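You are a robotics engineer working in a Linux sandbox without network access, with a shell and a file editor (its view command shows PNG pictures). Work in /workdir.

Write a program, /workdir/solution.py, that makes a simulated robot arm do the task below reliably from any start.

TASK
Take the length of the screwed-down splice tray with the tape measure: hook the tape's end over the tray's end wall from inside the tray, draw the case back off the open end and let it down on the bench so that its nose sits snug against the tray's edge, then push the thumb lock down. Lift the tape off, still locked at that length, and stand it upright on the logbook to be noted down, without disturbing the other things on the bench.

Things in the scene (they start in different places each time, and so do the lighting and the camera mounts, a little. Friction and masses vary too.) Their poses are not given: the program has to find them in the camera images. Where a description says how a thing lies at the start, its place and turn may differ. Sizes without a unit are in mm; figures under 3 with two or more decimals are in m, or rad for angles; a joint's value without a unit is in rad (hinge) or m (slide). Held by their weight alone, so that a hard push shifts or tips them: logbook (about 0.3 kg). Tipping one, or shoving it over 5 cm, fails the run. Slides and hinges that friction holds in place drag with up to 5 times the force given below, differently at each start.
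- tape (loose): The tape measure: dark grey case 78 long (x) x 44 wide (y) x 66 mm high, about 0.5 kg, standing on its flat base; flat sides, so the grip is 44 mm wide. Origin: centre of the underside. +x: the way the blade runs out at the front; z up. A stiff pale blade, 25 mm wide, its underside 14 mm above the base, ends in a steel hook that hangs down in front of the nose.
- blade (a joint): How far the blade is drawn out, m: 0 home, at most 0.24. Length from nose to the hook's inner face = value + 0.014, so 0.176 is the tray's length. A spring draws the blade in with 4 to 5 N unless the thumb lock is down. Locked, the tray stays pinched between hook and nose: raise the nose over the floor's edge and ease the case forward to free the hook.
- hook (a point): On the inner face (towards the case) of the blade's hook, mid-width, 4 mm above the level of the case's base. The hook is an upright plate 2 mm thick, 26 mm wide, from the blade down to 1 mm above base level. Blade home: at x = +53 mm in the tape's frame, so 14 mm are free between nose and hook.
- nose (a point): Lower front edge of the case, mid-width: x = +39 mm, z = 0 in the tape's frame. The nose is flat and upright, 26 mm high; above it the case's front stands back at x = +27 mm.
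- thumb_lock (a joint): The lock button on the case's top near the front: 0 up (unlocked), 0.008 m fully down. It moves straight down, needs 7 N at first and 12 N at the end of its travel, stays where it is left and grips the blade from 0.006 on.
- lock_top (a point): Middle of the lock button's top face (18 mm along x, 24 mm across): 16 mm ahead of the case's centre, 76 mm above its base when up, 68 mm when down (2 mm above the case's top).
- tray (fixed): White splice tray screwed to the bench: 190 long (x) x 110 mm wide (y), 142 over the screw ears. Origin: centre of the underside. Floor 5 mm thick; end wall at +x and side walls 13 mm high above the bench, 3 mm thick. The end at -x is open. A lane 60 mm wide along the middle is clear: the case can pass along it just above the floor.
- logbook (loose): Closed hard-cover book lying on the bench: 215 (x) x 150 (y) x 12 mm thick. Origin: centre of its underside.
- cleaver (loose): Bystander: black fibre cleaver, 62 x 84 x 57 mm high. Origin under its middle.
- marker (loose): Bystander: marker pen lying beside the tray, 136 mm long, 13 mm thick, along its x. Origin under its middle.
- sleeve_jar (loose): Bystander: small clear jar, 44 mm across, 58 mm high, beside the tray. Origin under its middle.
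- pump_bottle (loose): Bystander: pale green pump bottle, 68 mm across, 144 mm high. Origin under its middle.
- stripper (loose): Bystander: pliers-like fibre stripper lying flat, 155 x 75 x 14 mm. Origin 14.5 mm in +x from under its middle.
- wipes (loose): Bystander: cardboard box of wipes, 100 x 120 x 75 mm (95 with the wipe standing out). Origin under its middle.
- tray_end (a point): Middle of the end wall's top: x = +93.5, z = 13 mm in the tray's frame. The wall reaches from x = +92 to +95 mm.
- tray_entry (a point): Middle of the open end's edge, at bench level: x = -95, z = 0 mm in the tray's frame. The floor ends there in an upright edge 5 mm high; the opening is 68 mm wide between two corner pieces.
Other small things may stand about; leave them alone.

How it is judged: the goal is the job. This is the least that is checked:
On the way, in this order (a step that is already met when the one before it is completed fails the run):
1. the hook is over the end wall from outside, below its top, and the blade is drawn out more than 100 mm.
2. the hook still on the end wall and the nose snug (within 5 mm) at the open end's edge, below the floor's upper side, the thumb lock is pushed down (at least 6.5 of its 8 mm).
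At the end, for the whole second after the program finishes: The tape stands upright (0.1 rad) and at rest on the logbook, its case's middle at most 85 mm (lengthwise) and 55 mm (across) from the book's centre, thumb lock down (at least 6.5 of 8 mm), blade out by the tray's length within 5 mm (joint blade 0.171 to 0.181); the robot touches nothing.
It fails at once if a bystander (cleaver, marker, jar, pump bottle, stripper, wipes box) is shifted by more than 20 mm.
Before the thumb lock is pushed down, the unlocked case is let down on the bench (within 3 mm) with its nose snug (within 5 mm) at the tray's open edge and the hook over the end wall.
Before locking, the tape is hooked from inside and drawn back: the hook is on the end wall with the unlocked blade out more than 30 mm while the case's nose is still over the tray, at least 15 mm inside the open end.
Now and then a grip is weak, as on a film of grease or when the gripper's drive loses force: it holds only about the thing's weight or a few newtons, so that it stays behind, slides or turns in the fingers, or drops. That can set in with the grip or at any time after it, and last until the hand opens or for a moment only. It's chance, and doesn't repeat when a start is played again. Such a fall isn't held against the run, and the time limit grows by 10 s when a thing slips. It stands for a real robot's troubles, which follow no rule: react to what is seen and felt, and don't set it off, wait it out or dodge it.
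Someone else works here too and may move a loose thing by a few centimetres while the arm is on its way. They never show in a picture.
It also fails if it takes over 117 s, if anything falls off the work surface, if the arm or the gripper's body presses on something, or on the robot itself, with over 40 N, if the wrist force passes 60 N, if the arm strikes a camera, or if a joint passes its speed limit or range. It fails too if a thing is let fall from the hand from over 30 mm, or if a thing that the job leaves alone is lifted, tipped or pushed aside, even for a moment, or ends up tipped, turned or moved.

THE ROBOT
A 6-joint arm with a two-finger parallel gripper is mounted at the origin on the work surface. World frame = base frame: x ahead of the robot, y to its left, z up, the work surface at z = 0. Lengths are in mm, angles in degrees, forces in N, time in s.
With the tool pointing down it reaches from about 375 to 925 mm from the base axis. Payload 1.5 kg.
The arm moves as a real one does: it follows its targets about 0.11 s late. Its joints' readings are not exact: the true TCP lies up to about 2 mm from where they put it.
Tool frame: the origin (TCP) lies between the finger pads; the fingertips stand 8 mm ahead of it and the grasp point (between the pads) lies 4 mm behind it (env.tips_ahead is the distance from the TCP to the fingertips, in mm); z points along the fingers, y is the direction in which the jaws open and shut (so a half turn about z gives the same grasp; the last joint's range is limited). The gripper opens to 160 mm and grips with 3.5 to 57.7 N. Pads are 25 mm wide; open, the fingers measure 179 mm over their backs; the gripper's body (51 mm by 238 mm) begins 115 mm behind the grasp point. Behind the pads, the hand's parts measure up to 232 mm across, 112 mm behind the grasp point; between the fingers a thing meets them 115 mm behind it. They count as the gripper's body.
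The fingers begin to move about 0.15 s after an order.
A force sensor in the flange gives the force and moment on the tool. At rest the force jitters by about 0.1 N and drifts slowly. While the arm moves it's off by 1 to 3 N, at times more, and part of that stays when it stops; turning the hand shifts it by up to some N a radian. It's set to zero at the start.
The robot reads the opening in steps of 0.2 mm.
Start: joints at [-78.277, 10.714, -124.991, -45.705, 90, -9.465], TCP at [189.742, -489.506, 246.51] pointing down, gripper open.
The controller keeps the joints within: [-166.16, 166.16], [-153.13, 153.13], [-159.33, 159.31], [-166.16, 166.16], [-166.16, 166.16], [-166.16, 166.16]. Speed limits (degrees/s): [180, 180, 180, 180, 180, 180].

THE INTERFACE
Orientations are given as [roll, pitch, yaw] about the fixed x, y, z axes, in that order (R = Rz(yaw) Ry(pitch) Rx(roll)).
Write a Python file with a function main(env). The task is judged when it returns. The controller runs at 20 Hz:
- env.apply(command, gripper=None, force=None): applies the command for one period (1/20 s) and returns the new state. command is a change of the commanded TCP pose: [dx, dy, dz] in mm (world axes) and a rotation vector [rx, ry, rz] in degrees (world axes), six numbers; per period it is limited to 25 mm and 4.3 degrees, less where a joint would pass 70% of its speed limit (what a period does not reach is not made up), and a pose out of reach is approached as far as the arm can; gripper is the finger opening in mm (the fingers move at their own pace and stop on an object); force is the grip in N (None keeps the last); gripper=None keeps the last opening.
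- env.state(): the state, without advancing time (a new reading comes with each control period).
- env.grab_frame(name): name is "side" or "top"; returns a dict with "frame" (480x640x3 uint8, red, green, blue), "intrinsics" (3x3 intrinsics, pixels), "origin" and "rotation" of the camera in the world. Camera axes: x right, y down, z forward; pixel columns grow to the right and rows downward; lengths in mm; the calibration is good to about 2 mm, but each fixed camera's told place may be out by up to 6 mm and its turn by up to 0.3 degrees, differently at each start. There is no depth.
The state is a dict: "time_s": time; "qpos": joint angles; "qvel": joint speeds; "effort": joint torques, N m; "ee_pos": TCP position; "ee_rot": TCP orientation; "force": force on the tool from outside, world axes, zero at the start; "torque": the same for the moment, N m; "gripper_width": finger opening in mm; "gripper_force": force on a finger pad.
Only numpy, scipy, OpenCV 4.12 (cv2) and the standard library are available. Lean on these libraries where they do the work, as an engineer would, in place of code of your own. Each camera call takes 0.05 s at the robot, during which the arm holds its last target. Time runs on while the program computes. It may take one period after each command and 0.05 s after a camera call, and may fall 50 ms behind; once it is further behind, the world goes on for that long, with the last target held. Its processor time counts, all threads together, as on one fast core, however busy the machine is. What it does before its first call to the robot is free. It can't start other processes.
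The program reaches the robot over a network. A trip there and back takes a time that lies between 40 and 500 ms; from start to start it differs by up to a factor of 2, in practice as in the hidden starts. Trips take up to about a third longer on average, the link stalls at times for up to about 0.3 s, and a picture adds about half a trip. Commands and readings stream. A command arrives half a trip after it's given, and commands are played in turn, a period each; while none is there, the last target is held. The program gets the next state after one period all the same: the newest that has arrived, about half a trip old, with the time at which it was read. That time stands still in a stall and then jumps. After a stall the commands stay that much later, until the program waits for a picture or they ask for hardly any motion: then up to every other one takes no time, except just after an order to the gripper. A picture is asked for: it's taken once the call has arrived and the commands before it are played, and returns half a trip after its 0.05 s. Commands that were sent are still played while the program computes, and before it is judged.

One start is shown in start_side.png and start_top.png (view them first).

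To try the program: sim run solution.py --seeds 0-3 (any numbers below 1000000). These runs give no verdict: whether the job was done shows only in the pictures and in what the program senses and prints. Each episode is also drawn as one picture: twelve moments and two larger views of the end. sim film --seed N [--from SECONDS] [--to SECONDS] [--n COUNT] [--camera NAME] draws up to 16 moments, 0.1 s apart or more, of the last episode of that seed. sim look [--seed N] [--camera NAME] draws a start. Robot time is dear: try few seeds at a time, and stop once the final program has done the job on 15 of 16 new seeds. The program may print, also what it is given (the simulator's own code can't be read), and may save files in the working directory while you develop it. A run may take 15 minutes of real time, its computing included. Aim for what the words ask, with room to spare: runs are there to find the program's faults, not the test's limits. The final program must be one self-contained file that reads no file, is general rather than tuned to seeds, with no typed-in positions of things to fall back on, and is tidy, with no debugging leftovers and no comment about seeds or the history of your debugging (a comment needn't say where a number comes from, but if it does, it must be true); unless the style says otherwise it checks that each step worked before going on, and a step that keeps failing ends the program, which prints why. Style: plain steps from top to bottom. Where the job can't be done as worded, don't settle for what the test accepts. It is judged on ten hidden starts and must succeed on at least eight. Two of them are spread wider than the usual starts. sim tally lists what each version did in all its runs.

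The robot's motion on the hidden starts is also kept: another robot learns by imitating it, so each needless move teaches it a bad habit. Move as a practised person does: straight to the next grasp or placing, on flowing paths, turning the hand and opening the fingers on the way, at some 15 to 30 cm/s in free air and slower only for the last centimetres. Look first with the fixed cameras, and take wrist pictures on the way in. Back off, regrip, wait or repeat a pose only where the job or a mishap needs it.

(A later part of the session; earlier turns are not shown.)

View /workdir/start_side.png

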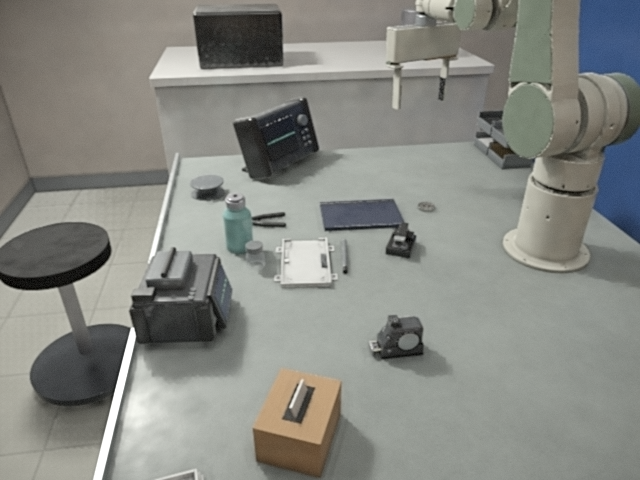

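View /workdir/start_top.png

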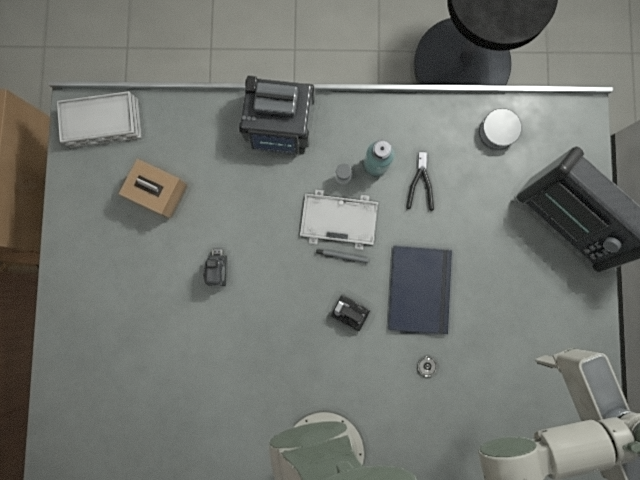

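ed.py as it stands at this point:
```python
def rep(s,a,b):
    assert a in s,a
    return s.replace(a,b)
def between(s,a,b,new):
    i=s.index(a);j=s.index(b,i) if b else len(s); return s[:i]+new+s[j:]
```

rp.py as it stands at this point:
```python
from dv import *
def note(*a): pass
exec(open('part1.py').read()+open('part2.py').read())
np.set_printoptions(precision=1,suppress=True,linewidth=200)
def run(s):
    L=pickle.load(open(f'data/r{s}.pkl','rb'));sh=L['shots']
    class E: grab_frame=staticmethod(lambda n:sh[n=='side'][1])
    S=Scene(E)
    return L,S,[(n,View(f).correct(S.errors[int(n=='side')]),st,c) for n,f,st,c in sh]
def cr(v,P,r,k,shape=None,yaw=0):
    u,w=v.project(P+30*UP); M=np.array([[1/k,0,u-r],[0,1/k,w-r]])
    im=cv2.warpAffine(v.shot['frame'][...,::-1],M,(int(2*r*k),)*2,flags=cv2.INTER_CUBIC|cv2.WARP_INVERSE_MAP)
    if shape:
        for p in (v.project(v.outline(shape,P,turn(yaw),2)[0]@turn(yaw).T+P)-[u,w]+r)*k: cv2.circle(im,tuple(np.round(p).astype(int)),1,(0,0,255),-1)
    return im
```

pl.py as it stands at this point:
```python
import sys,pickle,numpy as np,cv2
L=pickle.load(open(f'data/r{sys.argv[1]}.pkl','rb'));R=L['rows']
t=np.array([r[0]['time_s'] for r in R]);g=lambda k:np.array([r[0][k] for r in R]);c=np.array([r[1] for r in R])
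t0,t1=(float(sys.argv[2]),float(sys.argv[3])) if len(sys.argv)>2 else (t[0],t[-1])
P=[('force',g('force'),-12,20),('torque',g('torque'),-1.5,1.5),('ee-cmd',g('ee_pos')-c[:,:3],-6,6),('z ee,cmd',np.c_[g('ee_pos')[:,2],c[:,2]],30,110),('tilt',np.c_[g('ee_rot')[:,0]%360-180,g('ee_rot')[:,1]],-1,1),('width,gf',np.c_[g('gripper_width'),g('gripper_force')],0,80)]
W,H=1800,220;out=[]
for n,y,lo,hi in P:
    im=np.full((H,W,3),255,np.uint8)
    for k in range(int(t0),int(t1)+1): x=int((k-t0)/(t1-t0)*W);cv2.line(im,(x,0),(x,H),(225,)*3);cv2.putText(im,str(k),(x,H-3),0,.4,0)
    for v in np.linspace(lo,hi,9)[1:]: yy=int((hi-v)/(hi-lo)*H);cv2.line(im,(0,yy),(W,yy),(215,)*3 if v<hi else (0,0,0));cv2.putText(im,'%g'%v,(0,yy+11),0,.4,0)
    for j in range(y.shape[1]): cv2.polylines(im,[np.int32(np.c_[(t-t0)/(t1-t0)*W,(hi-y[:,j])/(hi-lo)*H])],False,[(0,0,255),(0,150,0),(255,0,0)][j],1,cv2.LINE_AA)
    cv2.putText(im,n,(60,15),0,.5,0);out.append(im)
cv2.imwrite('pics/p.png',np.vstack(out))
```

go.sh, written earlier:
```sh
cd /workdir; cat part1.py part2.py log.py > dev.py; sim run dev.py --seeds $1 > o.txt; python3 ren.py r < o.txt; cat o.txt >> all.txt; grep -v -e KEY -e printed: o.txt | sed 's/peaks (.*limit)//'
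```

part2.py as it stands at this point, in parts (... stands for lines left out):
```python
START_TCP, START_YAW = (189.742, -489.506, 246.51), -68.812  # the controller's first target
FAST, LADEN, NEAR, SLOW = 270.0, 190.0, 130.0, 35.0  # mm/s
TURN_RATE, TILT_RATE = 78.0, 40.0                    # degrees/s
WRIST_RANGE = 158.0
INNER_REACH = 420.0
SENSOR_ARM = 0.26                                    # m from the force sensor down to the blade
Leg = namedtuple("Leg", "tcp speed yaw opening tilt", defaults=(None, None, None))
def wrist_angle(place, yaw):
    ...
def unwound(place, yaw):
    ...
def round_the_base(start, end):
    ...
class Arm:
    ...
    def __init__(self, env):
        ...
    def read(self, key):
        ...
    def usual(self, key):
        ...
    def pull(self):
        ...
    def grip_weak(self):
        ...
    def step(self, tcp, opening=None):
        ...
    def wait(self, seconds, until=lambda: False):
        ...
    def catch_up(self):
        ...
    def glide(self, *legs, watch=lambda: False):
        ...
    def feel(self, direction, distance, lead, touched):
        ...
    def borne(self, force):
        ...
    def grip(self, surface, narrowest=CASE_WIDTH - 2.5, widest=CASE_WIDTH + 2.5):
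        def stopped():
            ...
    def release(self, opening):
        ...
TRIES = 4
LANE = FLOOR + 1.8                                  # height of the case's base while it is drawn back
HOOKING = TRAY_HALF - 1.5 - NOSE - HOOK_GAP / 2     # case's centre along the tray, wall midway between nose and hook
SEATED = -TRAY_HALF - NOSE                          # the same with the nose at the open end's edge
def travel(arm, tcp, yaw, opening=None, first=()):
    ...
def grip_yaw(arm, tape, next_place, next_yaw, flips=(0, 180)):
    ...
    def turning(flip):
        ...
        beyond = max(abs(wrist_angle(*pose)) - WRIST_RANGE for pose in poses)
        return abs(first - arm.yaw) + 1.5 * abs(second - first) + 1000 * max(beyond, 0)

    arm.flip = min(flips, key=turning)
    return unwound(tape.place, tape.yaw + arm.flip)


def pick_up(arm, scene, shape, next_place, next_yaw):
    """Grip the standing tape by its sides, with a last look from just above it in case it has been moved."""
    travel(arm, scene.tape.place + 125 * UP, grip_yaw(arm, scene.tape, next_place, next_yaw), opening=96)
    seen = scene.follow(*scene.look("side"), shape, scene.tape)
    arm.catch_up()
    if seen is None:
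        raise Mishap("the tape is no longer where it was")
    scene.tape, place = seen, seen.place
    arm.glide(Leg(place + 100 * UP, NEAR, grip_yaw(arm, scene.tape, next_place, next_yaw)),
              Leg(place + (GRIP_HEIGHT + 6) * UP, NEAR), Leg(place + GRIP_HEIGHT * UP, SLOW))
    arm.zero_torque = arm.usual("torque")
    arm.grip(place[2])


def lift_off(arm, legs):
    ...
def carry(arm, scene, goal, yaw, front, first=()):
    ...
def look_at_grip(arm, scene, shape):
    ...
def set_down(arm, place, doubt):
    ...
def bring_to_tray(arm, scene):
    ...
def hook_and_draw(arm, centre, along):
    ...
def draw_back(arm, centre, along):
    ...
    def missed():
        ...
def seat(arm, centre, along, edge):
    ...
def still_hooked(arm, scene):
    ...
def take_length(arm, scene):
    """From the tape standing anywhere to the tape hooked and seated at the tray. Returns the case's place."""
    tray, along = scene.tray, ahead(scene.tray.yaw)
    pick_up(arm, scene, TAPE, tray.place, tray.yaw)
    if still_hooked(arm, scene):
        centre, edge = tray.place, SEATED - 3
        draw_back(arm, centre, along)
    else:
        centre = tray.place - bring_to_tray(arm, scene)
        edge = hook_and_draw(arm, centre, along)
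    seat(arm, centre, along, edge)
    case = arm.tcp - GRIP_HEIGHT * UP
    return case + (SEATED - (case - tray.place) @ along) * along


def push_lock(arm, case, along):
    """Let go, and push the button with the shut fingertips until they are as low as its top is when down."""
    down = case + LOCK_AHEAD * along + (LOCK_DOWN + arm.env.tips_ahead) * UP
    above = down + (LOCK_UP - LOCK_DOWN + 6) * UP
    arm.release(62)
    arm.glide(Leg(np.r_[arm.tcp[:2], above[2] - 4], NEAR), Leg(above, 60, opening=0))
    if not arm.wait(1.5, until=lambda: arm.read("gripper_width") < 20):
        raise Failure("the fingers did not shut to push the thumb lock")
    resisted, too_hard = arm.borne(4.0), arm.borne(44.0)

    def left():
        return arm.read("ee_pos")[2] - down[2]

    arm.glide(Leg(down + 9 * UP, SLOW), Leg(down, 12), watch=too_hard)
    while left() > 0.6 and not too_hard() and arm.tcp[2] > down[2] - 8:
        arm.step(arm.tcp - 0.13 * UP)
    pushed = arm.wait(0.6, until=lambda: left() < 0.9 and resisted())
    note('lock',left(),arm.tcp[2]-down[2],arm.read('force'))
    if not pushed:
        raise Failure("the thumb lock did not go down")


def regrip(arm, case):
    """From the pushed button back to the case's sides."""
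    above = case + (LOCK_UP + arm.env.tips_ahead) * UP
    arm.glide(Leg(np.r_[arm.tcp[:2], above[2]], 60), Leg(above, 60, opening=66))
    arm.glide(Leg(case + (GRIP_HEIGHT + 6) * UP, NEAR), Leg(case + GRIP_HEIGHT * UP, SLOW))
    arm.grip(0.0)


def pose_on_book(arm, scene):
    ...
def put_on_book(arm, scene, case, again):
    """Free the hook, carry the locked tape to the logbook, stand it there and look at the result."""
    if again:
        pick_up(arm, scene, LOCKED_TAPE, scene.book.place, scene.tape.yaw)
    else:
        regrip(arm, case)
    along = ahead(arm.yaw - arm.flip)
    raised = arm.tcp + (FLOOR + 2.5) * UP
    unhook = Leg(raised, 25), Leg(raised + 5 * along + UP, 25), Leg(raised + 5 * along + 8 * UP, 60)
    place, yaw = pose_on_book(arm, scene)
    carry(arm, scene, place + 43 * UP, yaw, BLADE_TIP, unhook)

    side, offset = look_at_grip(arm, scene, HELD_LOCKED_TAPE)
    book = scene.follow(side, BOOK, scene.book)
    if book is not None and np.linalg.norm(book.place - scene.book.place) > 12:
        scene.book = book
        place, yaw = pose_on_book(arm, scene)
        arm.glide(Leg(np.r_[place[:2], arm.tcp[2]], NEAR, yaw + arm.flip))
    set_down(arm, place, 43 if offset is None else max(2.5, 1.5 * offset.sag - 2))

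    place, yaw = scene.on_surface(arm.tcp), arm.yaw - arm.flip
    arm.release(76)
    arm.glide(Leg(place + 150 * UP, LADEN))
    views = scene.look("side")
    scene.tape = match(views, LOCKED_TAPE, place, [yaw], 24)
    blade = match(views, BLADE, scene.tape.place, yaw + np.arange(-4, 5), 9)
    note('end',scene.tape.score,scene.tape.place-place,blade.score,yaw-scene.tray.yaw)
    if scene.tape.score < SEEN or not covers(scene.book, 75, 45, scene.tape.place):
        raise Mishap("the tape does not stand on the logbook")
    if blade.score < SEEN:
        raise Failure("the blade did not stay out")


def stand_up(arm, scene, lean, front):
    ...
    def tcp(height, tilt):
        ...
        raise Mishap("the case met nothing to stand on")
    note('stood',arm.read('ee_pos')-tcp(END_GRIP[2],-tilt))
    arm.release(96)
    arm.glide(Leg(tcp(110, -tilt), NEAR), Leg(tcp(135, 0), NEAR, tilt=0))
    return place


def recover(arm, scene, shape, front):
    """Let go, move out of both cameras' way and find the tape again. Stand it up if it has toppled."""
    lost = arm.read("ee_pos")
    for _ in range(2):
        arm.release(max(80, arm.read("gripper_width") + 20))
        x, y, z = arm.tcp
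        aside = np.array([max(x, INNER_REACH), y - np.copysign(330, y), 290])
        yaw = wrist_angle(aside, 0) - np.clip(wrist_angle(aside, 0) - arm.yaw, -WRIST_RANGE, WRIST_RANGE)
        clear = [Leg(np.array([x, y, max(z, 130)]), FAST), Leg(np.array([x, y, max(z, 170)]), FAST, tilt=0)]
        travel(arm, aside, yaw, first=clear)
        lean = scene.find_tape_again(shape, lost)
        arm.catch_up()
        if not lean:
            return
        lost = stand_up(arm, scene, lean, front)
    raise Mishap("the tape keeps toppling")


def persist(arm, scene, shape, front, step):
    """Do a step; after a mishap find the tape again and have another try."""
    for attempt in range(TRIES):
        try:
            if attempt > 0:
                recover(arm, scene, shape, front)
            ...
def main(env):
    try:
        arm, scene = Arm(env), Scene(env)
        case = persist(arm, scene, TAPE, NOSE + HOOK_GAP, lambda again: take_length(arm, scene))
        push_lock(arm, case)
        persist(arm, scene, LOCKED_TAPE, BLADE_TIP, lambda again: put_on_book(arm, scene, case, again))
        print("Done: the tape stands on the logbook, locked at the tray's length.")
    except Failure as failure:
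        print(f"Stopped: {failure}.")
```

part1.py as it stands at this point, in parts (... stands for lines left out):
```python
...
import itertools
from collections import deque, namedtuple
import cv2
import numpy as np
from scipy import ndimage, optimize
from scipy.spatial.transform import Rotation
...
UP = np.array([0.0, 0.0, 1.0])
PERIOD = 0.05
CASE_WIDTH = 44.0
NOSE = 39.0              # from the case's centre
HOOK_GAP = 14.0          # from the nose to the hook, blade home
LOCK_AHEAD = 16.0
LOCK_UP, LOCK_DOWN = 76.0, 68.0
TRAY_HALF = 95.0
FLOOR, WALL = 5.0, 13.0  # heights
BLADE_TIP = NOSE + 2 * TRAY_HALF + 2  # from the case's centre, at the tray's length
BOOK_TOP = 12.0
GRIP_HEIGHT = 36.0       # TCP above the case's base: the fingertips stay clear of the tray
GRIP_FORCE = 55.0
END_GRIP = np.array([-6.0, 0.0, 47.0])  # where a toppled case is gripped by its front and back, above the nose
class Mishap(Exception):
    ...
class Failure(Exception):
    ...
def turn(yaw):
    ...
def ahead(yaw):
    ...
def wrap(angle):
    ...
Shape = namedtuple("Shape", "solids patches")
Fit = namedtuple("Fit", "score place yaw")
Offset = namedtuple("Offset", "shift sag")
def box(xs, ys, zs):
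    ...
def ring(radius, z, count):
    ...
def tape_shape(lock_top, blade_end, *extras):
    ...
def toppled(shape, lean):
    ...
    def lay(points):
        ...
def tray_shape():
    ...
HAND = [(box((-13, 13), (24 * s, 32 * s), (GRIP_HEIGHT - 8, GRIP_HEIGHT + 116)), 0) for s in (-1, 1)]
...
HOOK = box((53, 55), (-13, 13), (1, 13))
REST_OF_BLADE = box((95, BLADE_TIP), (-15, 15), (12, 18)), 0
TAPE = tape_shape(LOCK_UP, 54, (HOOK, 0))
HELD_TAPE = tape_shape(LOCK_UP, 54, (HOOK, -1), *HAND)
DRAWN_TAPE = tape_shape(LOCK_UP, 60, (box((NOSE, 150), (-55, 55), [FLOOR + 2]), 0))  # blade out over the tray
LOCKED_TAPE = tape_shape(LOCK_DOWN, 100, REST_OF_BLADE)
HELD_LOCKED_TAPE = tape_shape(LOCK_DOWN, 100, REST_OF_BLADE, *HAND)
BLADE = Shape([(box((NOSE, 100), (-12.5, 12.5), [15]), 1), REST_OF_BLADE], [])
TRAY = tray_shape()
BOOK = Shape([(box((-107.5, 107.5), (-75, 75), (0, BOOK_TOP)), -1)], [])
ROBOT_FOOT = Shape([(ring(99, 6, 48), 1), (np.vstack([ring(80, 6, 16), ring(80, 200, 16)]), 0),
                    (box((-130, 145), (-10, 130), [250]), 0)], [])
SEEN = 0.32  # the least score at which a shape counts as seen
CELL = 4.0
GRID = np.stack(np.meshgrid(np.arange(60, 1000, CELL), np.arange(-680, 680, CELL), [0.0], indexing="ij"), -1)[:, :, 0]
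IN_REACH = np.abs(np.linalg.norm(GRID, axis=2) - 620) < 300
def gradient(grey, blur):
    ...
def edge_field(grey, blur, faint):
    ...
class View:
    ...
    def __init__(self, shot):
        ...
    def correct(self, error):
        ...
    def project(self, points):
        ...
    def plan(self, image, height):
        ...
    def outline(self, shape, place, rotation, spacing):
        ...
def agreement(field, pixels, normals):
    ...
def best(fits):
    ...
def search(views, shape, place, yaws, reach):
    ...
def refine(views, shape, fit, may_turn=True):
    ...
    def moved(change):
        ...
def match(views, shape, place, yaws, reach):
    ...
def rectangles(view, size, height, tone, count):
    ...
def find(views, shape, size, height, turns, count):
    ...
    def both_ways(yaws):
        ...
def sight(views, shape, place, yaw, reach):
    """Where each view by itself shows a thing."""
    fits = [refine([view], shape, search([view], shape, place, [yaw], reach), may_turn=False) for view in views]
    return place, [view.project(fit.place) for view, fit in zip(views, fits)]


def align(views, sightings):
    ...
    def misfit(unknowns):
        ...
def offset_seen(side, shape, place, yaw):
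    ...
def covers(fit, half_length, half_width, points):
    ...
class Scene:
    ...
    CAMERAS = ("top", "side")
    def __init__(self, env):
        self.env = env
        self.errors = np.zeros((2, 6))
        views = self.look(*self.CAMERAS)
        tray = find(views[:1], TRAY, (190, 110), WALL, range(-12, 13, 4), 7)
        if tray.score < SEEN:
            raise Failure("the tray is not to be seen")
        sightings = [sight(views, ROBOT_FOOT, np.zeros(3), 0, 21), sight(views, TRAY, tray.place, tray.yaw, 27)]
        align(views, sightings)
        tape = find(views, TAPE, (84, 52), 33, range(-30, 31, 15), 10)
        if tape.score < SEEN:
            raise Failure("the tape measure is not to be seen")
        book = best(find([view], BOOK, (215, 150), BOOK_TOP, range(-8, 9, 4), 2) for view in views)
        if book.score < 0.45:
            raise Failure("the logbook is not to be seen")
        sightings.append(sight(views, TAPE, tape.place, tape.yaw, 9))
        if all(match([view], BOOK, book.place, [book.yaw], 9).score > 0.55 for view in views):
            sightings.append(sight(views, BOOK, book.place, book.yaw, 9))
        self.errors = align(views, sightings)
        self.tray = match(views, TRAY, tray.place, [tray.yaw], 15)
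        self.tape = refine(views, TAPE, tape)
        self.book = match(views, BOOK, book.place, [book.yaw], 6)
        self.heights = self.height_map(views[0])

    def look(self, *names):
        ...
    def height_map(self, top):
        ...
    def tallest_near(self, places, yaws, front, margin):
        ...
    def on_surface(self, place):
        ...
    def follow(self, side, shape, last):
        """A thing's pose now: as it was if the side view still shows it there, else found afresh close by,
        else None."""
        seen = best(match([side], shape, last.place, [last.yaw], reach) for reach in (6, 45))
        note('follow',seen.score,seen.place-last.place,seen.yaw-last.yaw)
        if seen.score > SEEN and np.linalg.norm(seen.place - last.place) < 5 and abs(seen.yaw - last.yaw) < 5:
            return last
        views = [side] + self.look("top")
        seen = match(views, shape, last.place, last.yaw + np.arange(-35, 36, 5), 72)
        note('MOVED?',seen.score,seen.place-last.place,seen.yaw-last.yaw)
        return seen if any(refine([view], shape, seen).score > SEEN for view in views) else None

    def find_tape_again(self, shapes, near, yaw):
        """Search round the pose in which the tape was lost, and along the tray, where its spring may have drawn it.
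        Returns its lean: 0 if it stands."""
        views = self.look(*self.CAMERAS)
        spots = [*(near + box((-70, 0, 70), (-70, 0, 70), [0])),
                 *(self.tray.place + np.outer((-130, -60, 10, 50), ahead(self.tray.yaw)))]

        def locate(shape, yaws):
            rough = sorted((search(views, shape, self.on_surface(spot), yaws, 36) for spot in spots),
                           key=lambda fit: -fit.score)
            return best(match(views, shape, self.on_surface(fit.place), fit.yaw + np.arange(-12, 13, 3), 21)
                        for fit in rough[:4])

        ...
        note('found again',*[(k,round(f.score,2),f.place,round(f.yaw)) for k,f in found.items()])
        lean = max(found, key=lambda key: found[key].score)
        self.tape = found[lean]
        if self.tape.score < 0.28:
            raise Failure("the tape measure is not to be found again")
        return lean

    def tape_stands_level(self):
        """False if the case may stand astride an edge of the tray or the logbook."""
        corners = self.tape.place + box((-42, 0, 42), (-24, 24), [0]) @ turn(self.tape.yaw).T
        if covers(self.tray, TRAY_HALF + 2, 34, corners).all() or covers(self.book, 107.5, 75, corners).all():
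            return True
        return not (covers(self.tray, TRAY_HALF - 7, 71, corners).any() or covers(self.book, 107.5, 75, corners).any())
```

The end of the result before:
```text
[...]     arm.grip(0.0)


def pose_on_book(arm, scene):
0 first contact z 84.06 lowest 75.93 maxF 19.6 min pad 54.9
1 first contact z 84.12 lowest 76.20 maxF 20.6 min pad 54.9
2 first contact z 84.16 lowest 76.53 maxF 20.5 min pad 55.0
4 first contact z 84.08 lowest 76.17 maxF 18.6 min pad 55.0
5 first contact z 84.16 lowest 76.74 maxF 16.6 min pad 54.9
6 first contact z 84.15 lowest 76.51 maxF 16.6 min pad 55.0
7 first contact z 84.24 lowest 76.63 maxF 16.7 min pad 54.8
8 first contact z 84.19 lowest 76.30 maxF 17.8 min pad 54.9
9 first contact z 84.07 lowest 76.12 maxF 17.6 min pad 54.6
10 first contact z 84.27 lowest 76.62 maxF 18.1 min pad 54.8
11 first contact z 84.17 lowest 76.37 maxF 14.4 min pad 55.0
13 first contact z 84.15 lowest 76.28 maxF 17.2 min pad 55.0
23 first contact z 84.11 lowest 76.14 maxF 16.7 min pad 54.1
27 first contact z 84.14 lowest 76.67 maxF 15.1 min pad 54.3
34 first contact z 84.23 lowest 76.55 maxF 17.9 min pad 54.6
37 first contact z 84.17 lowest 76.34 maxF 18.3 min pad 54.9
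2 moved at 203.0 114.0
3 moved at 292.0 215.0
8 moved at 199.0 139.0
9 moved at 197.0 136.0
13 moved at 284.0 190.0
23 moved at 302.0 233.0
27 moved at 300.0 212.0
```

```bash
cd /workdir; python3 - <<'E'
from ed import *
s=open('part2.py').read()
s=rep(s,"    case = arm.tcp - GRIP_HEIGHT * UP\n","    case = arm.tcp * [1, 1, 0]\n")
s=rep(s,"until they are as low as its top is when down.","through its whole travel.")
s=between(s,"    resisted, too_hard =","def regrip",'''    free = arm.usual("force")[2]
    heights, forces = [], []

    def is_down():
        height, force = arm.read("ee_pos")[2], arm.read("force")[2] - free
        if force < 4:
            return False
        heights.append(height)
        forces.append(force)
        at_stop = height < down[2] + 2.2 and force > min(np.median(forces) + 10, 42)
        if force > 46 and not at_stop:
            arm.step(above)
            raise Failure("the thumb lock does not give way")
        return at_stop or heights[0] - height > LOCK_UP - LOCK_DOWN - 0.4

    if not arm.glide(Leg(down + 9 * UP, SLOW), Leg(down - UP, 12), Leg(down - 8 * UP, 3), watch=is_down):
        raise Failure("the thumb lock was not felt to go down")
    note('lock',heights[0],heights[-1],forces[-1])


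''')
s=rep(s,"def recover(arm, scene, shape, front):","def recover(arm, scene, shapes, front):")
s=rep(s,'    lost = arm.read("ee_pos")\n','    lost = arm.read("ee_pos"), arm.read("ee_rot")[2] - arm.flip\n')
s=rep(s,"find_tape_again(shape, lost)","find_tape_again(shapes, *lost)")
s=rep(s,"tilt=0))\n    return place\n","tilt=0))\n    return place, yaw\n")
s=s.replace("scene, shape, front","scene, shapes, front").replace("scene, TAPE, NOSE + HOOK_GAP, lambda","scene, [TAPE, DRAWN_TAPE], NOSE + HOOK_GAP, lambda").replace("scene, LOCKED_TAPE, BLADE_TIP, lambda","scene, [LOCKED_TAPE, DRAWN_TAPE], BLADE_TIP, lambda")
s=rep(s,"push_lock(arm, case)","push_lock(arm, case, ahead(scene.tray.yaw))")
s=rep(s,"    if again:\n","    if again and covers(scene.book, 60, 35, scene.tape.place) and scene.tape_stands_level():\n        return\n    if again:\n")
s=rep(s,"def pick_up(arm, scene, shape, next","def pick_up(arm, scene, next")
s=rep(s,'"side"), shape, scene.tape)','"side"), scene.tape_shape, scene.tape)')
s=s.replace("pick_up(arm, scene, TAPE,","pick_up(arm, scene,").replace("pick_up(arm, scene, LOCKED_TAPE,","pick_up(arm, scene,")
open('part2.py','w').write(s)
s=open('part1.py').read()
s=between(s,"        def locate(","    def tape_stands_level",'''        def locate(shape, lean, yaws):
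            rough = sorted((search(views, shape, self.on_surface(spot), yaws, 36) for spot in spots),
                           key=lambda fit: -fit.score)
            fits = [match(views, shape, self.on_surface(fit.place), fit.yaw + np.arange(-12, 13, 3), 21)
                    for fit in rough[:4]]
            return best(fits), shape, lean

        found = [locate(shape, 0, yaw + np.arange(-80, 81, 10)) for shape in shapes]
        if all(fit.score < 0.42 for fit, _, _ in found):
            found += [locate(toppled(shapes[0], lean), lean, range(0, 360, 10)) for lean in (1, -1)]
        note('found again',*[(k,round(f.score,2),f.place,round(f.yaw)) for f,_,k in found])
        self.tape, self.tape_shape, lean = max(found, key=lambda result: result[0].score)
        if self.tape.score < SEEN:
            raise Failure("the tape measure is not to be found again")
        return lean

''')
s=rep(s,"self.tape = refine(views, TAPE, tape)","self.tape, self.tape_shape = refine(views, TAPE, tape), TAPE")
s=rep(s,"return seen if any(refine([view], shape, seen).score > SEEN for view in views) else None","""unmoved = np.linalg.norm(seen.place - last.place) < 5
        return seen if unmoved or any(refine([view], shape, seen).score > SEEN for view in views) else None""")
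open('part1.py','w').write(s)
E
python3 - <<'E'
import rp,time
from rp import *
rp.note=print
for sd in (1,6,8,21,30,34):
    L,S,V=run(sd);lk=[t for t,a in L['notes'] if a[0]=='lock']+[999]
    for t,a in [x for x in L['notes'] if x[1][0]=='MISHAP'][:2]:
        vs=[v for n,v,st,c in V if st['time_s']>t+.5 and c[2]>250][:2];S.look=lambda *n:vs;t0=time.time()
        print(sd,a[1],end=' ');S.find_tape_again([LOCKED_TAPE if t>lk[0] else TAPE,DRAWN_TAPE],a[1],S.tape.yaw if sd==8 else S.tray.yaw+180*(t>40))
E
time bash go.sh 21,30,100-105
```

```text
1 [512.4 309.1 162. ] found again (0, 0.34, array([517.1, 306.5,  12. ]), 97) (0, 0.27, array([551.6, 315. ,  12. ]), 95) (1, 0.21, array([495.1, 293.5,  12. ]), 97) (-1, 0.2, array([560.8, 285.2,  12. ]), 97)
6 [538.6 -74.3  88.7] found again (0, 0.61, array([540.9, -16.7,   0. ]), 85) (0, 0.66, array([541. , -16.8,   0. ]), 85)
8 [575.5 267.6 125. ] found again (0, 0.44, array([584.5, 280.7,   0. ]), 15) (0, 0.46, array([584.4, 280.6,   0. ]), 15)
21 [ 625.6 -168.6   90.6] found again (0, 0.31, array([622.1, -33.5,   5. ]), 72) (0, 0.34, array([622.2, -33.3,   5. ]), 72) (1, 0.21, array([ 641.1, -182.4,    0. ]), 259) (-1, 0.19, array([ 603.9, -170.5,    0. ]), 248)
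30 [ 694.1 -181.9   90.6] found again (0, 0.47, array([ 693.7, -198. ,    0. ]), 93) (0, 0.55, array([ 693.7, -197.6,    0. ]), 93)
30 [686.2 -64.2  41.5] found again (0, 0.64, array([684.6, -63.1,   5. ]), 274) (0, 0.71, array([684.3, -63.5,   5. ]), 273)
34 [668.4 -92.3 112.2] found again (0, 0.45, array([691.4, -83. ,   0. ]), 95) (0, 0.47, array([691.4, -82.9,   0. ]), 94)
seed 21: ran (35.76 s, 0.96 s of it while the program computed)
  : {'wrist_N': 25.36, 'joint_speed': 0.31}
      6.0 follow 0.62 [-0.1 -0.4  0. ] 0.01
      8.6 grip 43.56 54.97 [0.3 0.6 0.5]
     12.4 sag 0.53 [3.7 5.7 0. ] 2.77
     15.1 lowered False 8.55
     16.9 caught 42.59 nominal 42; pull 5.21
     18.9 bench 0.10 5.45
     20.9 nose 0.39 -0.20
     24.7 lock 84.21 76.57 18.23
     27.0 grip 43.56 55.00 [ 0.1 -0.3  0.6]
     29.0 sag 0.33 [-0.1  3.5  0. ] 0.17
     29.0 follow 0.62 [ -5.4 -10.5   0. ] -1.73
     29.0 MOVED? 0.46 [ -5.  -10.7   0. ] -1.58
     32.5 set down 0.03
     33.8 end 0.48 [-3.   2.6  0. ] 0.78 0.00
    Done: the tape stands on the logbook, locked at the tray's length.
seed 30: ran (49.1 s, 1.93 s of it while the program computed)
  : {'wrist_N': 25.77, 'joint_speed': 0.21}
      5.7 follow 0.67 [0.4 0.6 0. ] 0.02
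      8.2 grip 43.56 55.00 [ 0.6 -0.1  0.4]
     11.7 sag 0.46 [12.4  2.6  0. ] 7.04
     15.5 set down 4.82
     15.5 MISHAP [686.2 -64.2  46.2] 55.00
    Mishap: the tape shifted in the fingers.
     17.9 found again (0, 0.64, array([684.7, -62.9,   5. ]), -268) (0, 0.71, array([684.7, -62.9,   5. ]), -268)
     21.7 follow 0.67 [0.4 4.5 0. ] -1.13
     24.3 grip 43.76 54.64 [ 0.8 -0.1  0.7]
     26.1 sag 0.41 [1.  1.3 0. ] 0.39
     28.7 lowered False 8.49
     30.5 caught 42.66 nominal 42; pull 5.38
     32.3 bench 0.08 7.35
     34.3 nose 0.35 -0.31
     38.1 lock 84.12 76.51 17.79
     40.4 grip 43.56 54.78 [ 0.4 -0.4  0.7]
     43.1 sag 0.56 [2.2 0.9 0. ] 0.84
     43.1 follow 0.52 [ 1.  -3.6  0. ] -0.16
     45.9 set down -0.05
     47.0 end 0.67 [-0.4  2.9  0. ] 0.73 -360.00
    Done: the tape stands on the logbook, locked at the tray's length.
seed 100: ran (32.9 s, 0.97 s of it while the program computed)
  : {'wrist_N': 25.52, 'joint_speed': 0.24}
      5.9 follow 0.70 [0.1 0.1 0. ] 0.05
      8.4 grip 43.56 54.95 [-0.1  1.   0.4]
     11.8 sag 0.59 [0.3 2.6 0. ] 0.45
     14.4 lowered False 8.55
     16.2 caught 42.74 nominal 42; pull 4.98
     18.1 bench -0.11 5.48
     19.8 nose 0.84 0.10
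     23.4 lock 84.18 76.51 17.75
     25.7 grip 43.56 54.99 [ 0.2 -0.3  0.5]
     28.3 sag 0.63 [5.6 0.1 0. ] 2.30
     28.3 follow 0.64 [0.4 1.3 0. ] 0.43
     29.7 set down 6.26
     30.9 end 0.48 [ 0.6 -0.8  0. ] 0.74 -330.00
    Done: the tape stands on the logbook, locked at the tray's length.
seed 101: ran (71.94 s, 4.62 s of it while the program computed)
  : {'wrist_N': 53.84, 'joint_speed': 0.26}
      2.9 follow 0.63 [0.  0.5 0. ] -2.48
      5.5 grip 43.56 55.00 [ 0.  -0.5  0.4]
      9.2 sag 0.46 [6.9 1.3 0. ] 4.47
     11.7 lowered True 10.60
     14.0 lowered True 10.47
     19.4 lowered True 12.49
     23.4 lowered True 13.52
     26.6 set down 7.91
     26.6 MISHAP [559.7  48.8  49.4] 54.83
    Mishap: the hook did not catch the end wall.
     28.9 found again (0, 0.64, array([557.2,  51.7,   5. ]), -266) (0, 0.7, array([557.2,  52.2,   5. ]), -266)
     33.0 follow 0.65 [0.9 2.6 0. ] -0.12
     35.5 grip 43.56 54.91 [ 1.1 -0.   0.9]
     37.3 sag 0.57 [-1.6  2.5  0. ] -1.34
     39.9 lowered False 8.57
     41.6 MISHAP [568.6 -84.8  43.7] 55.00
    Mishap: the blade's pull was lost while drawing back.
     44.0 found again (0, 0.57, array([565.5, -84.5,   0. ]), -266) (0, 0.65, array([565.5, -84.5,   0. ]), -266)
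     47.9 follow 0.68 [0.3 1.  0. ] 0.22
     50.4 grip 43.56 54.82 [0.9 0.5 0.7]
     53.1 sag 0.56 [-3.6  3.8  0. ] -2.84
     55.6 lowered False 8.54
     56.7 MISHAP [564.5  -7.9  43.5] 54.81
    Mishap: the blade's pull was lost while drawing back.
     59.1 found again (0, 0.64, array([563.1,  -8.5,   5. ]), -266) (0, 0.7, array([563.1,  -8.3,   5. ]), -266)
     62.9 follow 0.71 [0.5 1.8 0. ] -0.09
     65.4 grip 43.56 54.89 [1.1 0.1 0.8]
     70.3 set down -0.08
     70.3 MISHAP [558.8  52.2  41.7] 54.83
    Mishap: the tape stood askew when it was gripped.
    Stopped: 4 tries failed, the last because the tape stood askew when it was gripped.
seed 102: ran (31.0 s, 1.13 s of it while the program computed)
  : {'wrist_N': 23.25, 'joint_speed': 0.37}; upsets: ['tape was moved 26 mm at 2.6 s']
      3.1 follow 0.70 [-25.    7.2   0. ] 0.04
      3.1 MOVED? 0.51 [-23.9   8.6   0. ] -0.72
      6.0 grip 43.56 54.95 [ 0.7 -0.5  0.6]
      9.4 sag 0.46 [3.7 2.4 0. ] 2.51
     11.6 lowered False 8.66
     13.4 caught 40.55 nominal 42; pull 4.82
     15.0 bench 0.07 5.14
     16.4 nose -0.70 0.75
     19.6 lock 84.09 76.48 17.11
     21.9 grip 43.56 55.00 [ 0.  -0.3  0.4]
     25.5 sag 0.74 [-0.3  0.5  0. ] -0.27
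     25.5 follow 0.65 [ 0.4 -0.3  0. ] 0.02
     28.0 set down 0.04
     29.2 end 0.62 [0.7 0.6 0. ] 0.81 -0.00
    Done: the tape stands on the logbook, locked at the tray's length.
seed 103: ran (35.3 s, 1.3 s of it while the program computed)
  : {'wrist_N': 24.48, 'joint_speed': 0.52}; upsets: ['tape was moved 18 mm at 4.7 s']
      5.3 follow 0.74 [ -0.2 -18.    0. ] -0.68
      5.3 MOVED? 0.68 [ -0.1 -18.    0. ] -0.26
      8.4 grip 43.56 54.92 [1.1 0.2 0.6]
     11.6 sag 0.52 [8.8 2.5 0. ] 4.35
     14.2 lowered False 8.56
     16.0 caught 43.21 nominal 42; pull 6.52
     17.8 bench 0.30 8.00
     19.8 nose 1.31 0.10
     23.1 lock 84.12 76.30 13.28
     25.4 grip 43.56 54.99 [ 0.4 -0.4  0.7]
     28.2 sag 0.71 [ 2.1 -1.7  0. ] 1.20
     28.2 follow 0.53 [33.5  7.3  0. ] 1.12
     28.2 MOVED? 0.35 [15.6  4.3  0. ] 0.03
     32.2 set down -0.03
     33.4 end 0.53 [2.6 2.8 0. ] 0.75 5.00
    Done: the tape stands on the logbook, locked at the tray's length.
seed 104: ran (30.18 s, 0.88 s of it while the program computed)
  : {'wrist_N': 23.06, 'joint_speed': 0.45}
      5.2 follow 0.67 [0.1 0.5 0. ] -0.22
      7.4 grip 43.56 54.95 [1.  0.4 0.8]
     10.2 sag 0.43 [3.5 4.3 0. ] 2.43
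     12.3 lowered False 8.66
     14.1 caught 42.64 nominal 42; pull 4.55
     15.6 bench 0.11 5.47
     17.1 nose 0.50 -0.14
     20.4 lock 84.17 76.52 17.70
     22.6 grip 43.56 55.00 [ 0.3 -0.3  0.5]
     24.9 sag 0.62 [2.  0.8 0. ] 0.37
     24.9 follow 0.53 [ 0.5 -1.5  0. ] 0.02
     27.3 set down -0.01
     28.5 end 0.66 [-0.1  1.8  0. ] 0.73 -310.00
    Done: the tape stands on the logbook, locked at the tray's length.
seed 105: ran (85.84 s, 4.22 s of it while the program computed)
  : {'wrist_N': 29.99, 'joint_speed': 0.45}; upsets: ['tape was moved 29 mm at 3.5 s']
      3.8 follow 0.74 [22. 18.  0.] -0.77
      3.8 MOVED? 0.59 [22.5 19.   0. ] 0.04
      7.1 grip 43.56 54.94 [ 1.  -0.7  0.9]
     10.0 sag 0.40 [8.9 7.2 0. ] 5.80
     12.0 lowered True 15.48
     14.3 lowered True 10.22
     17.1 lowered True 10.09
     20.1 lowered False 10.10
     21.9 caught 57.09 nominal 42; pull 10.57
     22.9 bench 6.14 0.95
     22.9 MISHAP [621.2 -42.3  43.1] 55.02
    Mishap: the case did not go down past the tray's edge.
     25.3 found again (0, 0.51, array([619.5, -42.3,   0. ]), -271) (0, 0.55, array([619.4, -41.7,   0. ]), -270)
     29.2 follow 0.58 [-0.5 -1.9  0. ] -0.46
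     31.8 grip 43.76 54.58 [0.8 0.3 0.7]
     34.4 sag 0.47 [-5.6  4.1  0. ] -4.88
     37.0 lowered False 8.46
     38.1 MISHAP [619.5  46.3  43.5] 54.60
    Mishap: the blade's pull was lost while drawing back.
     40.5 found again (0, 0.59, array([617.1,  39.9,   5. ]), -269) (0, 0.65, array([617.1,  39.3,   5. ]), -269)
     44.2 follow 0.65 [-0.5  3.5  0. ] 0.11
     46.9 grip 43.56 54.93 [ 0.8 -0.1  0.7]
     52.0 set down -0.04
     52.0 MISHAP [617.4  98.2  41.6] 54.88
    Mishap: the tape stood askew when it was gripped.
     54.4 found again (0, 0.62, array([615.7, 101.2,   5. ]), -271) (0, 0.68, array([615.8, 101.5,   5. ]), -271)
     58.0 follow 0.73 [-0.7  0.1  0. ] 0.22
     60.6 grip 43.56 54.88 [ 0.9 -0.3  0.7]
     62.4 sag 0.50 [0.1 3.1 0. ] -0.37
     65.0 lowered False 8.38
     66.8 caught 43.24 nominal 42; pull 5.17
     68.8 bench -0.00 5.73
     70.7 nose 1.38 0.13
     74.3 lock 84.11 76.40 17.18
     76.7 grip 43.56 54.98 [ 0.4 -0.3  0.6]
     80.0 sag 0.56 [-1.   1.1  0. ] -0.98
     80.0 follow 0.70 [0.4 0.  0. ] 0.26
     82.6 set down 0.67
     83.8 end 0.41 [-0.8 -1.1  0. ] 0.80 -360.00
    Done: the tape stands on the logbook, locked at the tray's length.
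seed 21 drawn, picture: /workdir/pics/film_96_21.png
seed 30 drawn, picture: /workdir/pics/film_96_30.png
seed 100 drawn, picture: /workdir/pics/film_96_100.png
seed 101 drawn, picture: /workdir/pics/film_96_101.png
seed 102 drawn, picture: /workdir/pics/film_96_102.png
seed 103 drawn, picture: /workdir/pics/film_96_103.png
seed 104 drawn, picture: /workdir/pics/film_96_104.png
seed 105 drawn, picture: /workdir/pics/film_96_105.png
8 run

real	3m9.569s
user	0m0.066s
sys	0m0.013s
```

```bash
cd /workdir; python3 - <<'E'
from rp import *
for sd,a,b in ((30,8.3,12),(100,25.8,29),(101,5.6,10),(105,7.2,11),(7,22,27),(101,35.6,41.6),(104,7.5,11)):
    L=pickle.load(open(f'data/r{sd}.pkl','rb'));R=[r[0] for r in L['rows'] if a<r[0]['time_s']<b]
    print(sd,'pad',' '.join('%.1f'%s['gripper_force'] for s in R[::2]));print('   fz',' '.join('%.0f'%s['force'][2] for s in R))
ims=[]
for sd,i in ((30,3),(101,3),(105,4),(103,4),(101,7),(104,3)):
    L,S,V=run(sd);n,v,st,c=V[i];ims.append(cr(v,st['ee_pos']-36.5*UP,40,5,HELD_TAPE,S.tray.yaw))
cv2.imwrite('pics/a.png',grid(ims,3))
E
python3 pl.py 101 5 43
```

View /workdir/pics/p.png

View /workdir/pics/a.png

```text
30 pad 55.0 55.0 55.0 55.0 55.0 55.0 55.0 55.0 55.0 55.0 55.0 55.0 55.0 55.0 55.0 55.0 55.0 55.0 43.8 55.0 55.0 55.0 55.0 55.0 55.0 55.0 55.0 55.0 55.0 55.0 55.0 55.0 55.0 55.0
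   fz 3 3 4 4 4 5 5 5 -3 -5 -7 -7 -6 -5 -5 -5 -4 -5 -4 -5 -6 -5 -5 -5 -6 -6 -4 -3 -4 -4 -5 -5 -6 -5 -8 -6 -4 -5 -5 -5 -5 -5 -4 -5 -6 -7 -7 -6 -6 -7 -4 -5 -5 -6 -4 -4 -5 -5 -5 -5 -5 -4 -3 -3 -4 -4 -3 -4
100 pad 55.0 55.0 55.0 55.0 55.0 55.0 55.0 55.0 55.0 55.0 55.0 55.0 55.0 55.0 55.0 55.0 55.0 55.0 55.0 55.0 55.0 55.0 55.0 55.0 55.0 55.0 55.0
   fz 4 5 6 7 7 7 7 7 7 2 -4 -6 -7 -8 -7 -7 -6 -5 -5 -6 -6 -7 -6 -6 -6 -6 -5 -6 -5 -5 -5 -4 -5 -5 -5 -4 -4 -6 -6 -5 -4 -6 -4 -5 -5 -6 -5 -5 -5 -4 -4 -5 -5 -5
101 pad 55.0 55.0 55.0 55.0 55.0 55.0 55.0 55.0 55.0 55.0 55.0 55.0 55.0 55.0 55.0 55.0 55.0 55.0 55.0 55.0 55.0 55.0 55.0 55.0 55.0 55.0 55.0 55.0 55.0 55.0 55.0 55.0 55.0 55.0 55.0 55.0 55.0 55.0 55.0
   fz 4 5 5 5 5 1 -4 -6 -8 -8 -6 -6 -5 -5 -5 -6 -6 -7 -6 -7 -6 -5 -6 -5 -5 -3 -6 -7 -7 -6 -5 -6 -6 -5 -7 -7 -8 -8 -6 -6 -6 -7 -6 -6 -6 -5 -7 -5 -6 -6 -6 -5 -7 -7 -7 -6 -7 -6 -6 -6 -7 -6 -6 -5 -7 -6 -5 -4 -4 -6 -7 -6 -6 -6 -6 -5 -6
105 pad 54.9 54.9 54.9 54.9 55.0 55.0 49.6 55.0 55.0 55.0 55.0 55.0 55.0 55.0 55.0 55.0 55.0 55.0 55.0 55.0 55.0 55.0 55.0 55.0 55.0 55.0 55.0 55.0 55.0 55.0 55.0 55.0 55.0
   fz 3 3 3 3 4 4 4 1 -2 -8 -9 -7 -5 -4 -5 -6 -5 -4 -7 -6 -7 -8 -7 -8 -7 -7 -6 -6 -6 -5 -5 -5 -4 -4 -5 -6 -6 -5 -7 -6 -6 -5 -6 -5 -6 -6 -6 -6 -7 -7 -5 -4 -4 -4 -5 -4 -5 -6 -6 -6 -6 -6 -6 -6 -6 -6
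7 pad 55.0 55.0 55.0 55.0 55.0 55.0 55.0 55.0 55.0 55.0 55.0 55.0 55.0 55.0 55.0 55.0 55.0 55.0 55.0 55.0 55.0 55.0 55.0 55.0 55.0 55.0 55.0 55.0 55.0 55.0 55.0 55.0 55.0 55.0 55.0 55.0 55.0 55.0 55.0 55.0 55.0 55.0 55.0 55.0 55.0 55.0 55.0
   fz -0 0 1 1 1 1 0 -3 -5 -6 -7 -6 -5 -5 -5 -5 -4 -5 -6 -6 -7 -6 -6 -5 -4 -5 -7 -5 -5 -5 -5 -3 -3 -2 -3 -4 -5 -5 -6 -5 -4 -5 -5 -3 -4 -4 -4 -4 -4 -4 -4 -5 -5 -4 -5 -4 -4 -4 -5 -5 -5 -5 -5 -6 -4 -5 -5 -4 -5 -5 -4 -3 -3 -3 -3 -4 -5 -5 -5 -5 -6 -5 -5 -5 -6 -5 -4 -4 -4 -4 -4 -4 -4
101 pad 54.9 54.9 54.9 54.9 54.9 54.9 54.9 54.9 54.9 54.9 54.9 54.9 54.9 54.9 54.9 54.9 54.9 54.9 54.9 54.9 54.9 54.9 54.9 54.9 54.9 54.9 54.9 54.9 54.9 54.9 54.9 54.9 54.9 54.9 54.9 54.9 54.9 54.9 54.9 54.9 54.9 54.9 54.9 54.9 54.9 54.9 54.9 55.0 55.0 55.0 55.0 55.0 55.0 55.0 55.0
   fz 2 1 2 3 3 3 4 4 3 -0 -1 -2 -3 -4 -5 -6 -6 -6 -6 -6 -6 -6 -6 -6 -7 -7 -7 -7 -7 -7 -7 -6 -6 -7 -6 -6 -6 -6 -6 -6 -6 -6 -6 -6 -5 -4 -4 -5 -6 -7 -8 -7 -7 -6 -6 -6 -6 -6 -6 -6 -6 -6 -7 -7 -6 -6 -6 -6 -6 -6 -6 -6 -6 -6 -6 -6 -6 -6 -6 -6 -6 -6 -6 -7 -6 -6 -6 -6 -6 -6 -6 -6 -6 -8 -5 -8 -6 -7 -5 -7 -5 -7 -7 -7 -6 -7 -7 -7 -6 -7
104 pad 54.9 54.9 54.9 55.0 55.0 55.0 55.0 55.0 55.0 55.0 55.0 55.0 55.0 55.0 55.0 55.0 55.0 55.0 55.0 55.0 55.0 55.0 55.0 55.0 55.0 55.0 55.0 55.0 55.0 55.0 55.0 55.0
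   fz 2 3 3 3 3 -2 -5 -8 -8 -7 -5 -5 -5 -4 -5 -5 -6 -7 -7 -6 -7 -6 -6 -6 -6 -6 -6 -7 -6 -6 -5 -7 -5 -4 -4 -4 -5 -6 -5 -6 -6 -6 -6 -6 -6 -5 -6 -6 -5 -5 -6 -4 -5 -5 -7 -6 -6 -6 -6 -6 -6 -6 -5 -4
```

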